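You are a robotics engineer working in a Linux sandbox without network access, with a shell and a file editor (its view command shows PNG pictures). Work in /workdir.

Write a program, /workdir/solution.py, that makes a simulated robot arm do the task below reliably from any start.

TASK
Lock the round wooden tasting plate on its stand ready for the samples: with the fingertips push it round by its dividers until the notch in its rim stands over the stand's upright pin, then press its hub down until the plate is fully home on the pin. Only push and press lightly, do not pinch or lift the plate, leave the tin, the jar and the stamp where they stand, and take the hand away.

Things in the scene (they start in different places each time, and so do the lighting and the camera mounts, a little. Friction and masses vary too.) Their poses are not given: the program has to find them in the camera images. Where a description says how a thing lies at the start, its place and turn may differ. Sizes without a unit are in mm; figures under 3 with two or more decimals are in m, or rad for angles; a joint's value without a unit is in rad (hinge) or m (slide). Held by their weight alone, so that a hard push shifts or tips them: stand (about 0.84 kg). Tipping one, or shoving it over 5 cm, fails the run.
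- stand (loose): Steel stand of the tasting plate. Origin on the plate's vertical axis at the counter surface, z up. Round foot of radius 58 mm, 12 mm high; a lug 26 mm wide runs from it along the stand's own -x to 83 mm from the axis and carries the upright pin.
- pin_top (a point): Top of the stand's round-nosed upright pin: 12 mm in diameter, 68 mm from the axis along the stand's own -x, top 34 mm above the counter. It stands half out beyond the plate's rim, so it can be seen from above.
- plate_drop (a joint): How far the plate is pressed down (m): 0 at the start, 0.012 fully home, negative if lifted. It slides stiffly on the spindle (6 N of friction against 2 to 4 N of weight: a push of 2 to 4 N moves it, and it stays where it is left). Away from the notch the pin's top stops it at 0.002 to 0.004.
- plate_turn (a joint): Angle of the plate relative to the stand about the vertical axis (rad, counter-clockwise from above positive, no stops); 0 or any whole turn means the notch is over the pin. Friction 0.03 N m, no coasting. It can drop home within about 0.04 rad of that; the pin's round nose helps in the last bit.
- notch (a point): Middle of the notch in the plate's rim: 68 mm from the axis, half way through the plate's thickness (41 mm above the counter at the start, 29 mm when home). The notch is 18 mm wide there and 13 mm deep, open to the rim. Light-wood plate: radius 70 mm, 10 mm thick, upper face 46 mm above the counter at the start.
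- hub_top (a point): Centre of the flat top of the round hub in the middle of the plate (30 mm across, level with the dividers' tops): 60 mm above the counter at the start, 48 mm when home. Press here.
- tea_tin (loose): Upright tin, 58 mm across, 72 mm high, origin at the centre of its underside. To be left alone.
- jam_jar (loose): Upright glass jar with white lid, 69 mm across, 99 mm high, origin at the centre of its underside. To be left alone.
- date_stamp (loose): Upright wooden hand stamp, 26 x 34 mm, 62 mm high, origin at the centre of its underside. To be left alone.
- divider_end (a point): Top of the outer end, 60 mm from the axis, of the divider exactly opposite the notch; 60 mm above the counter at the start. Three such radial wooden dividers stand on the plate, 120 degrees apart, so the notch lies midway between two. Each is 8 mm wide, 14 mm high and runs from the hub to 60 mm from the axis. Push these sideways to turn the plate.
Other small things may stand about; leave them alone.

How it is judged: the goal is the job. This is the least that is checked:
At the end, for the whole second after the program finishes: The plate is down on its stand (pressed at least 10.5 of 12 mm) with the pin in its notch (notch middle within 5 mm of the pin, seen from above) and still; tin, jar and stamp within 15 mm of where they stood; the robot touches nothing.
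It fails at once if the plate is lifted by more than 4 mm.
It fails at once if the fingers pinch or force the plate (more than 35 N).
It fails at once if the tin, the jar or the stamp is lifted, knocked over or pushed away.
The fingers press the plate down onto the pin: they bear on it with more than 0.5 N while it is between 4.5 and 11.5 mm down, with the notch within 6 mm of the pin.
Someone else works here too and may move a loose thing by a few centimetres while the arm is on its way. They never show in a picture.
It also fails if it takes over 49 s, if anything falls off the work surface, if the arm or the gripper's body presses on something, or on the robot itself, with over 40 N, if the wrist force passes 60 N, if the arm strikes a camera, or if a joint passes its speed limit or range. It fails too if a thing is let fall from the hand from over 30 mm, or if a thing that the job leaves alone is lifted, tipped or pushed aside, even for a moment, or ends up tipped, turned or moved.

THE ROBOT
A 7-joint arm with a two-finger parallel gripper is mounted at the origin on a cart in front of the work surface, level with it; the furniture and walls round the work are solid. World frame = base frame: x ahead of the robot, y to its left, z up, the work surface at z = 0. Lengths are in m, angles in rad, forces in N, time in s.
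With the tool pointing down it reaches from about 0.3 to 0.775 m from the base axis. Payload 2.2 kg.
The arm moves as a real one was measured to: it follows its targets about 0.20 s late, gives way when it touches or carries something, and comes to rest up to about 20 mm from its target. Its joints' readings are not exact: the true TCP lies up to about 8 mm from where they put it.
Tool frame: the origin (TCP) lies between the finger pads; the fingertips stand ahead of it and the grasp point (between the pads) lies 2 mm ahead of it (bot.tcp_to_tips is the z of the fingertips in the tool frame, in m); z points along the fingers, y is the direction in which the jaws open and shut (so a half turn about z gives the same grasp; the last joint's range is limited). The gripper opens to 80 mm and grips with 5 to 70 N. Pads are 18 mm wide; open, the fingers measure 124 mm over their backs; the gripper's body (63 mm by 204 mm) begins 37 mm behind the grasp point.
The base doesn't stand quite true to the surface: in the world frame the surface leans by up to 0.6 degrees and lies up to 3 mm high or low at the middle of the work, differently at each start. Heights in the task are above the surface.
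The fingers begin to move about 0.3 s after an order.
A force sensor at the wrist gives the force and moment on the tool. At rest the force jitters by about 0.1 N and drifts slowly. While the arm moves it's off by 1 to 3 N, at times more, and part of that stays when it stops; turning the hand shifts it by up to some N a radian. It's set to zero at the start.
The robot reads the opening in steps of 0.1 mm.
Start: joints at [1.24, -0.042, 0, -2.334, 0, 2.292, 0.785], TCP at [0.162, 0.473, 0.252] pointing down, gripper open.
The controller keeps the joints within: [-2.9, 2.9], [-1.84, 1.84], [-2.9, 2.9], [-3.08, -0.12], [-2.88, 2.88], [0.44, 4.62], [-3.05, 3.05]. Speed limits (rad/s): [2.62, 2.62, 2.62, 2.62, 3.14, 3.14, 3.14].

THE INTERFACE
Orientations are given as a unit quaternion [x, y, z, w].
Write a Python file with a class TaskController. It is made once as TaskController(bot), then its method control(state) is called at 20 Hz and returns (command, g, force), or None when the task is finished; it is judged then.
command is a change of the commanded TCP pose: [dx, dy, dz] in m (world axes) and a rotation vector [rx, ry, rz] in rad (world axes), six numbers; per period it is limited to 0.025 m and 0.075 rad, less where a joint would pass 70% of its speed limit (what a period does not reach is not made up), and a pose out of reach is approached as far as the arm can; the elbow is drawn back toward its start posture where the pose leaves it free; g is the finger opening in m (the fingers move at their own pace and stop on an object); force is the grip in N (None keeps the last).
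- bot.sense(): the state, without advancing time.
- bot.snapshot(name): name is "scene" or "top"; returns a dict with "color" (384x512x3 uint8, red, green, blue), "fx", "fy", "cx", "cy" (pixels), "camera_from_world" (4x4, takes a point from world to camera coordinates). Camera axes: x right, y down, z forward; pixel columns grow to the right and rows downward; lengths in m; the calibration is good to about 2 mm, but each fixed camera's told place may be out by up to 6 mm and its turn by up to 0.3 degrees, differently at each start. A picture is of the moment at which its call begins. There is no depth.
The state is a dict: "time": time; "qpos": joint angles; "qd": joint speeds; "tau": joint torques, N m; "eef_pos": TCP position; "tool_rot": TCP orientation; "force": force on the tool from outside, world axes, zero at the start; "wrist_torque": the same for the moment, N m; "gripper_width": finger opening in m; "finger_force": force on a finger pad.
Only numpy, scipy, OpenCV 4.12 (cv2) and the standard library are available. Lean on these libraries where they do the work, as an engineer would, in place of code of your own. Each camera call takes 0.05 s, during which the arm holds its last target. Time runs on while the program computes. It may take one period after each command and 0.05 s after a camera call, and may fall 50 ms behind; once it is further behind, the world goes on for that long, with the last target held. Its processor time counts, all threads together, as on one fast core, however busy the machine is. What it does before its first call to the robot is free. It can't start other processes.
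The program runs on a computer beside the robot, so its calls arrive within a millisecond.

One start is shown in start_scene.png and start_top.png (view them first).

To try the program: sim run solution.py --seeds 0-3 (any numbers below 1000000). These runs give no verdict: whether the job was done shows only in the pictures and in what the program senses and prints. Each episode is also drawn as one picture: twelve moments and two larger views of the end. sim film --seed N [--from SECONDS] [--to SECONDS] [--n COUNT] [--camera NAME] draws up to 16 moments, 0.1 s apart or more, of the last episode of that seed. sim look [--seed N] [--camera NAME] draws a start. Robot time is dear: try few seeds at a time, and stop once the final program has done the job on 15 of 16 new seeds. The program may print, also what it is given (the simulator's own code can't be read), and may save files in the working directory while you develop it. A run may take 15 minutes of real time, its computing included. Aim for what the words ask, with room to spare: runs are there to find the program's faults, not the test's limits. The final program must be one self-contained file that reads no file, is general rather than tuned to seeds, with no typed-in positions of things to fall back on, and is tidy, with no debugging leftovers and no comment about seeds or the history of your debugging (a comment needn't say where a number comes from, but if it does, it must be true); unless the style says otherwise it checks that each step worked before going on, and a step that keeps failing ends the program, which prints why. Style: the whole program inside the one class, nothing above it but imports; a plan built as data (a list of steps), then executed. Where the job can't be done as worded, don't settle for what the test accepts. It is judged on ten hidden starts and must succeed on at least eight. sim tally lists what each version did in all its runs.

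View /workdir/start_scene.png

View /workdir/start_top.png

```bash
cd /workdir; ls -la; sim --help; sim run --help; sim look --help; python3 -V; nproc
```

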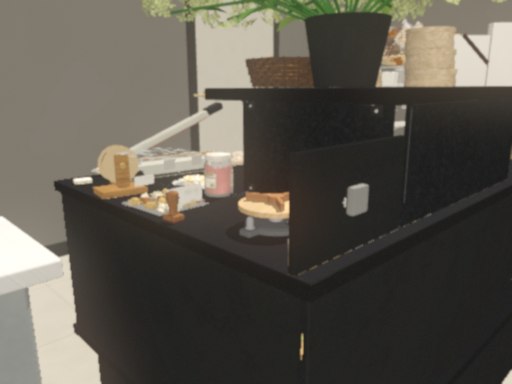

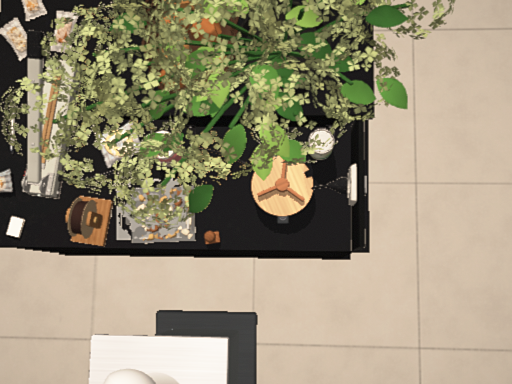

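```text
total 520
drwxr-xr-x  3 agent agent   4096 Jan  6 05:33 .
drwxr-xr-x 23 root  root    4096 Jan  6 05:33 ..
drwxr-xr-x  2 agent agent   4096 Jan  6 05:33 pics
-rw-r--r--  1 agent agent 217214 Jan  1  1970 start_scene.png
-rw-r--r--  1 agent agent 295055 Jan  1  1970 start_top.png
usage: sim [-h] {run,look,film,tally} ...

positional arguments:
  {run,look,film,tally}

options:
  -h, --help            show this help message and exit
usage: sim run [-h] [--seeds SEEDS] [--film] program

positional arguments:
  program

options:
  -h, --help     show this help message and exit
  --seeds SEEDS
  --film
usage: sim look [-h] [--seed SEED] [--camera CAMERA]

options:
  -h, --help       show this help message and exit
  --seed SEED
  --camera CAMERA
Python 3.13.15
4
```

```bash
cd /workdir; for s in 0 1 2 3 4 5; do sim look --seed $s; done; ls pics; sim film --help; sim tally
```

```text
picture: /workdir/pics/look_1.png
picture: /workdir/pics/look_2.png
picture: /workdir/pics/look_3.png
picture: /workdir/pics/look_4.png
picture: /workdir/pics/look_5.png
picture: /workdir/pics/look_6.png
look_1.png
look_2.png
look_3.png
look_4.png
look_5.png
look_6.png
usage: sim film [-h] [--seed SEED] [--from START] [--to STOP] [--n N]
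                [--camera CAMERA]

options:
  -h, --help       show this help message and exit
  --seed SEED
  --from START
  --to STOP
  --n N
  --camera CAMERA
no runs yet
```

View /workdir/pics/look_1.png

View /workdir/pics/look_2.png

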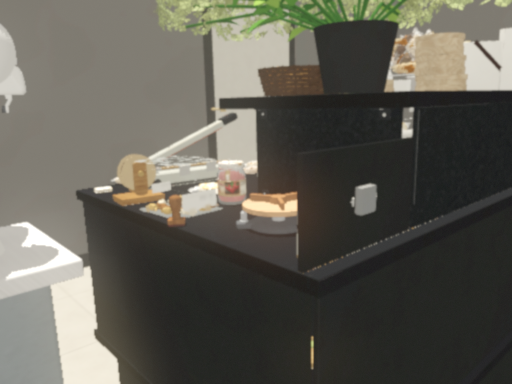

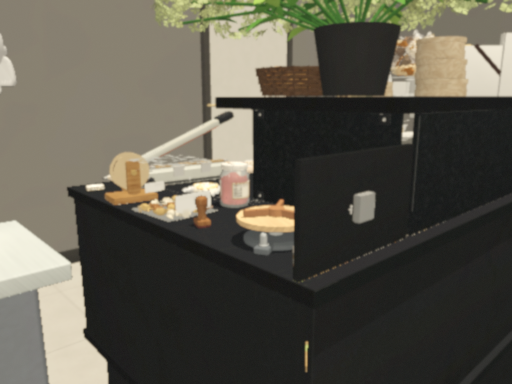

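```bash
cd /workdir; mkdir -p data; cat > cap.py <<'E'
import numpy as np, pickle, os, time
class TaskController:
    def __init__(s,bot):
        s.bot=bot
    def control(s,st):
        d={n:s.bot.snapshot(n) for n in ("scene","top")}
        d['top2']=s.bot.snapshot('top')
        d['st']=st
        k=len(os.listdir('/workdir/data'))
        pickle.dump(d,open(f'/workdir/data/c{k:03d}.pkl','wb'))
        if k==0:
            print(st, s.bot.tcp_to_tips,[a for a in dir(s.bot) if a[0]!='_'])
        for n in("scene","top"):
            T=np.linalg.inv(d[n]['camera_from_world']); print(n,d[n]['fx'],d[n]['cx'],d[n]['cy'],T[:3,3].round(3),T[:3,2].round(3))
        return None
E
time sim run cap.py --seeds 0-11; ls data pics
```

```text
seed 0: ran (1.45 s)
  peaks (forces smoothed over 0.04 s; joint_speed as a share of its limit): {'wrist_N': 0.05, 'joint_speed': 0.0}
  printed:
    scene 431.3113260241514 254.28079106225317 194.26701656444007 [-0.075 -0.84   0.242] [ 0.647  0.734 -0.206]
    top 592.1320944445793 248.21188864579415 197.3511838174911 [ 0.276 -0.306  1.361] [ 0.163  0.085 -0.983]
seed 1: ran (1.45 s)
  peaks (forces smoothed over 0.04 s; joint_speed as a share of its limit): {'wrist_N': 0.03, 'joint_speed': 0.0}
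  printed:
    {'time': 0.0, 'qpos': array([ 1.23990028e+00, -3.58314818e-02,  1.00404368e-04, -2.33836061e+00,
            2.56752800e-07,  2.29218220e+00,  7.85399322e-01]), 'qd': array([-0.00048358, -0.00016328,  0.00053506,  0.00019345,  0.00037778,
            0.00064015,  0.00012384]), 'tau': array([ -0.21966277, -27.93411439,  -0.2548522 ,  21.87536494,
             0.47445414,   2.63510097,   0.05117997]), 'eef_pos': array([0.16168156, 0.47080543, 0.24746133]), 'tool_rot': array([ 0.81386811,  0.58102662, -0.00420956,  0.00300734]), 'force': array([0., 0., 0.]), 'wrist_torque': array([ 0.00496249, -0.01135394,  0.00335918]), 'finger_force': 0.0, 'gripper_width': 0.08055} 0.011 ['MotionError', 'sense', 'snapshot', 'tcp_to_tips']
    scene 431.3113260241514 254.28079106225317 194.26701656444007 [-0.057 -0.821  0.25 ] [ 0.651  0.725 -0.223]
    top 592.1320944445793 248.21188864579415 197.3511838174911 [ 0.286 -0.308  1.356] [ 0.131  0.074 -0.989]
seed 2: ran (1.45 s)
  peaks (forces smoothed over 0.04 s; joint_speed as a share of its limit): {'wrist_N': 0.04, 'joint_speed': 0.0}
  printed:
    scene 431.3113260241514 254.28079106225317 194.26701656444007 [-0.08  -0.841  0.246] [ 0.651  0.727 -0.219]
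    top 592.1320944445793 248.21188864579415 197.3511838174911 [ 0.259 -0.326  1.382] [ 0.161  0.089 -0.983]
seed 3: ran (1.45 s)
  peaks (forces smoothed over 0.04 s; joint_speed as a share of its limit): {'wrist_N': 0.06, 'joint_speed': 0.0}
  printed:
    scene 431.3113260241514 254.28079106225317 194.26701656444007 [-0.073 -0.828  0.246] [ 0.638  0.742 -0.206]
    top 592.1320944445793 248.21188864579415 197.3511838174911 [ 0.263 -0.321  1.374] [ 0.156  0.086 -0.984]
seed 4: ran (1.45 s)
  peaks (forces smoothed over 0.04 s; joint_speed as a share of its limit): {'wrist_N': 0.03, 'joint_speed': 0.0}
  printed:
    scene 431.3113260241514 254.28079106225317 194.26701656444007 [-0.062 -0.816  0.274] [ 0.65   0.715 -0.256]
    top 592.1320944445793 248.21188864579415 197.3511838174911 [ 0.285 -0.309  1.356] [ 0.16   0.07  -0.985]
seed 5: ran (1.45 s)
  peaks (forces smoothed over 0.04 s; joint_speed as a share of its limit): {'wrist_N': 0.03, 'joint_speed': 0.0}
  printed:
    scene 431.3113260241514 254.28079106225317 194.26701656444007 [-0.068 -0.813  0.238] [ 0.666  0.723 -0.183]
    top 592.1320944445793 248.21188864579415 197.3511838174911 [ 0.252 -0.323  1.38 ] [ 0.171  0.084 -0.982]
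seed 6: ran (1.45 s)
  peaks (forces smoothed over 0.04 s; joint_speed as a share of its limit): {'wrist_N': 0.04, 'joint_speed': 0.0}
  printed:
    scene 431.3113260241514 254.28079106225317 194.26701656444007 [-0.055 -0.812  0.273] [ 0.649  0.726 -0.226]
    top 592.1320944445793 248.21188864579415 197.3511838174911 [ 0.269 -0.332  1.386] [ 0.148  0.085 -0.985]
seed 7: ran (1.45 s)
  peaks (forces smoothed over 0.04 s; joint_speed as a share of its limit): {'wrist_N': 0.03, 'joint_speed': 0.0}
  printed:
    scene 431.3113260241514 254.28079106225317 194.26701656444007 [-0.09  -0.834  0.234] [ 0.678  0.714 -0.173]
    top 592.1320944445793 248.21188864579415 197.3511838174911 [ 0.27  -0.311  1.351] [ 0.151  0.063 -0.986]
seed 8: ran (1.45 s)
  peaks (forces smoothed over 0.04 s; joint_speed as a share of its limit): {'wrist_N': 0.03, 'joint_speed': 0.0}
  printed:
    scene 431.3113260241514 254.28079106225317 194.26701656444007 [-0.089 -0.819  0.265] [ 0.679  0.702 -0.215]
    top 592.1320944445793 248.21188864579415 197.3511838174911 [ 0.255 -0.303  1.374] [ 0.171  0.065 -0.983]
seed 9: ran (1.45 s)
  peaks (forces smoothed over 0.04 s; joint_speed as a share of its limit): {'wrist_N': 0.04, 'joint_speed': 0.0}
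  printed:
    scene 431.3113260241514 254.28079106225317 194.26701656444007 [-0.077 -0.806  0.249] [ 0.668  0.717 -0.199]
    top 592.1320944445793 248.21188864579415 197.3511838174911 [ 0.259 -0.311  1.38 ] [ 0.167  0.09  -0.982]
seed 10: ran (1.45 s)
  peaks (forces smoothed over 0.04 s; joint_speed as a share of its limit): {'wrist_N': 0.03, 'joint_speed': 0.0}
  printed:
    scene 431.3113260241514 254.28079106225317 194.26701656444007 [-0.086 -0.819  0.245] [ 0.674  0.708 -0.211]
    top 592.1320944445793 248.21188864579415 197.3511838174911 [ 0.274 -0.32   1.388] [ 0.15   0.07  -0.986]
seed 11: ran (1.45 s)
  peaks (forces smoothed over 0.04 s; joint_speed as a share of its limit): {'wrist_N': 0.05, 'joint_speed': 0.0}
  printed:
    scene 431.3113260241514 254.28079106225317 194.26701656444007 [-0.089 -0.814  0.261] [ 0.65   0.724 -0.231]
    top 592.1320944445793 248.21188864579415 197.3511838174911 [ 0.247 -0.308  1.349] [ 0.184  0.078 -0.98 ]
12 run
data:
c000.pkl
c001.pkl
c002.pkl
c003.pkl
c004.pkl
c005.pkl
c006.pkl
c007.pkl
c008.pkl
c009.pkl
c010.pkl
c011.pkl

pics:
look_1.png
look_2.png
look_3.png
look_4.png
look_5.png
look_6.png

real	0m11.442s
user	0m0.020s
sys	0m0.010s
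```

```bash
cd /workdir; cat > view.py <<'E'
import numpy as np,pickle,glob,cv2
def proj(s,P):
    P=np.asarray(P,float);c=P@s['camera_from_world'][:3,:3].T+s['camera_from_world'][:3,3]
    return np.stack([s['fx']*c[...,0]/c[...,2]+s['cx'],s['fy']*c[...,1]/c[...,2]+s['cy']],-1)
def ortho(s,c,z,h,res):
    n=int(2*h/res);a=(np.arange(n)-n/2)*res
    Y,X=np.meshgrid(-a,-a)
    uv=proj(s,np.stack([c[0]+X,c[1]+Y,0*X+z],-1)).astype(np.float32)
    return cv2.remap(s['color'],uv[...,0],uv[...,1],cv2.INTER_CUBIC)
def grid(ims,w):
    while len(ims)%w: ims.append(ims[0]*0)
    return np.vstack([np.hstack(ims[i:i+w]) for i in range(0,len(ims),w)])[...,::-1]
if __name__=='__main__':
    D=[pickle.load(open(f,'rb')) for f in sorted(glob.glob('data/c*.pkl'))]
    cv2.imwrite('t.png',grid([ortho(d['top'],(.47,-.28),.046,.18,.0008) for d in D],4))
    o=[]
    for d in D:
        u,v=proj(d['scene'],[.45,-.28,.03]).astype(int)
        o.append(cv2.resize(d['scene']['color'][v-45:v+45,u-70:u+50],None,fx=4,fy=4,interpolation=cv2.INTER_CUBIC))
    cv2.imwrite('s.png',grid(o,4))
    print(np.abs(D[0]['top']['color'].astype(int)-D[0]['top2']['color']).mean())
E
python3 view.py
```

View /workdir/t.png

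View /workdir/s.png

```text
0.5546332465277778
```

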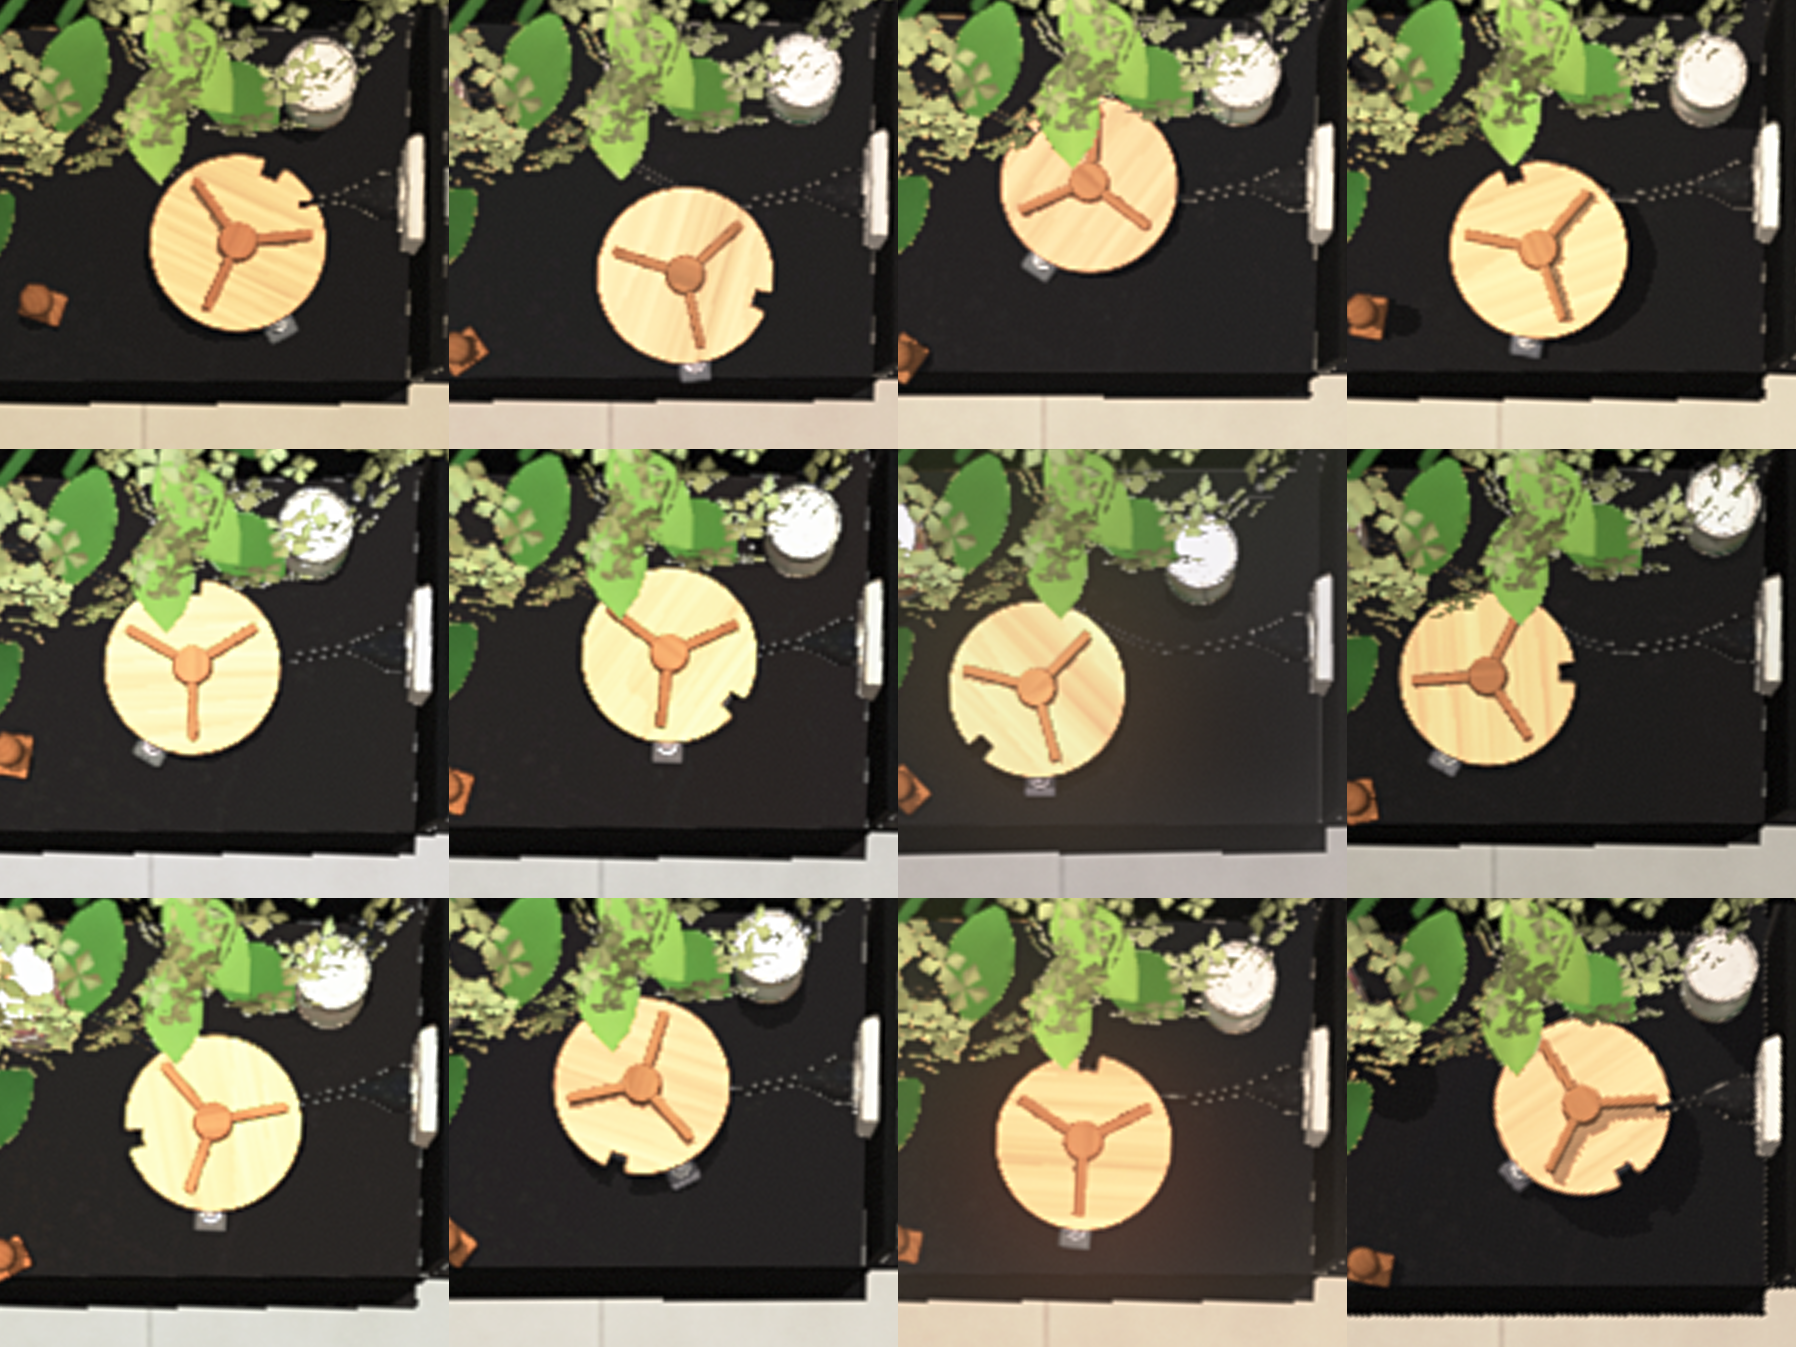

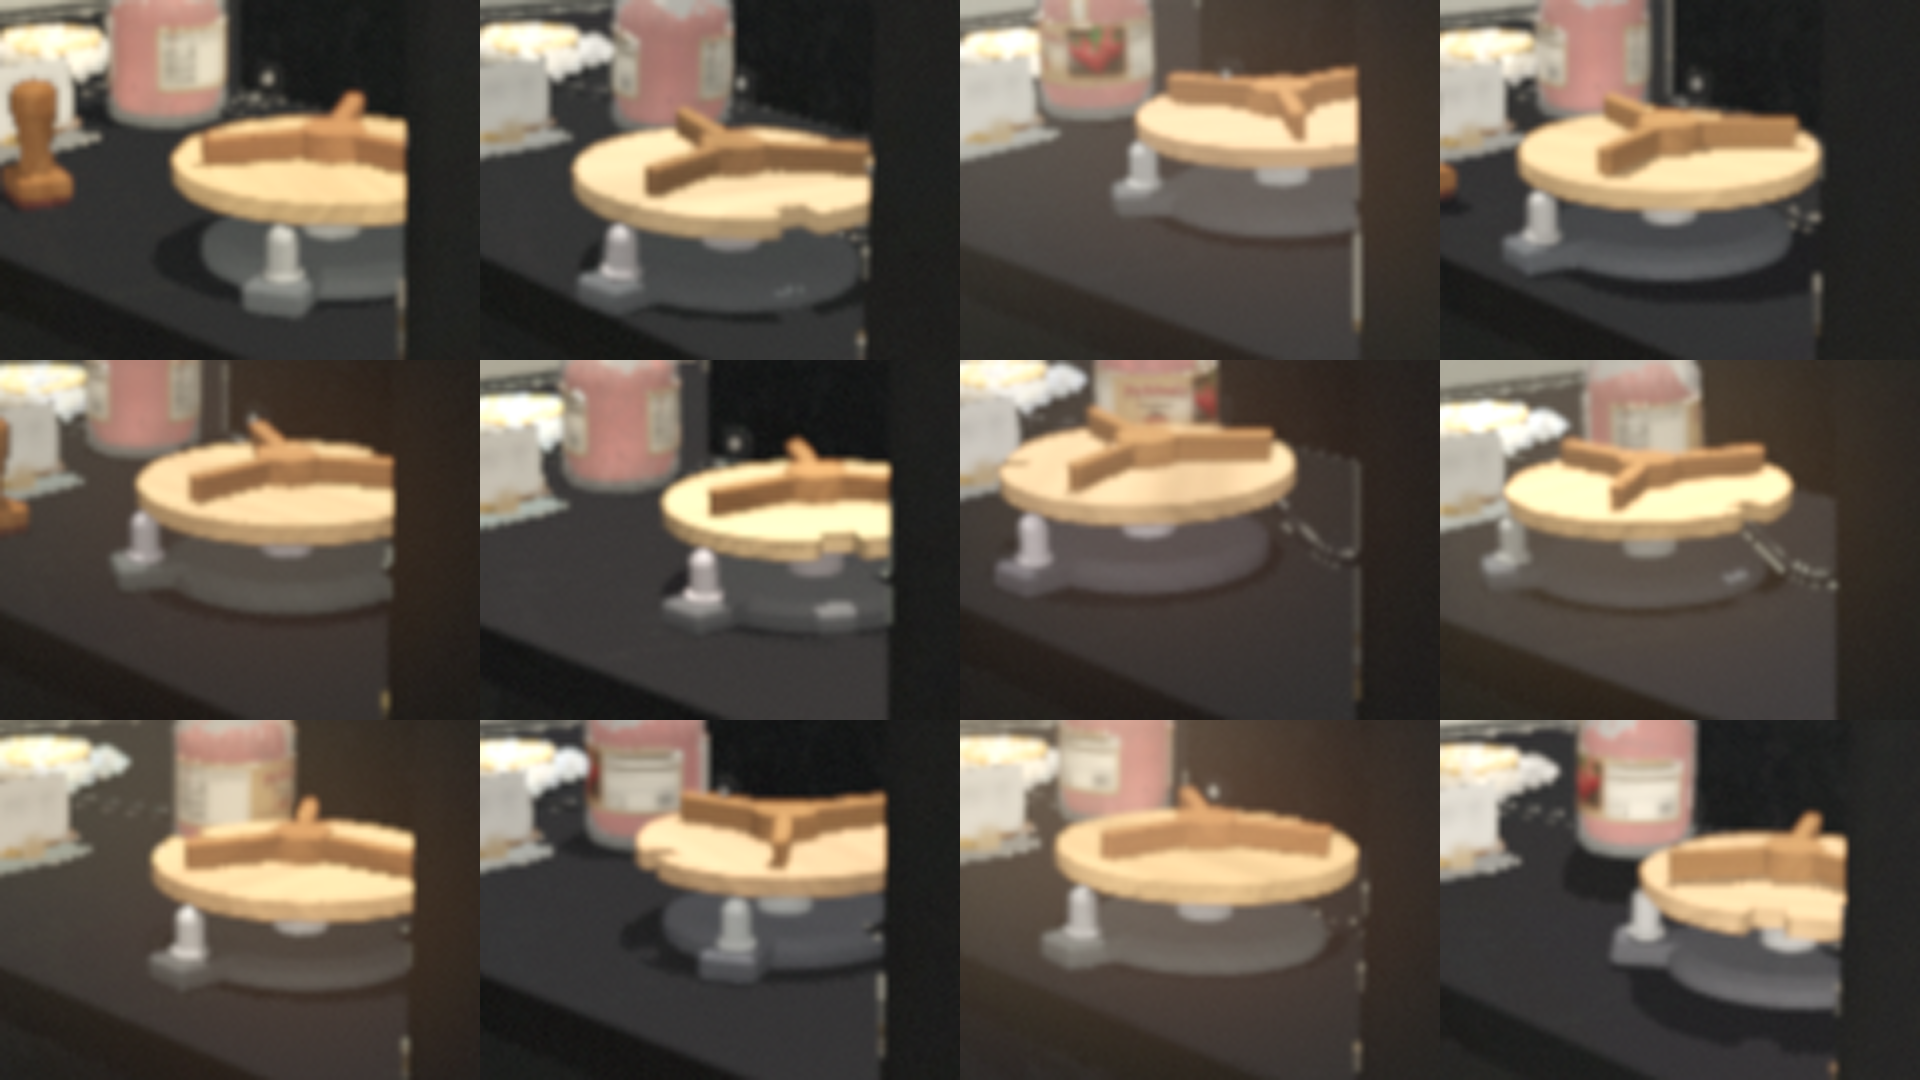

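```bash
cd /workdir; cat > v2.py <<'E'
from view import *
D=[pickle.load(open(f,'rb')) for f in sorted(glob.glob('data/c*.pkl'))]
g=lambda im:(np.clip(im/110.,0,1)**.8*255).astype(np.uint8)
o=[]
for i in (0,7):
    o.append(cv2.resize(g(D[i]['scene']['color'][60:320,150:512]),(905,650),interpolation=cv2.INTER_CUBIC))
    o.append(cv2.resize(g(D[i]['top']['color'][90:270,170:420]),(905,650),interpolation=cv2.INTER_CUBIC))
cv2.imwrite('t.png',grid(o,2))
E
python3 v2.py
```

View /workdir/t.png

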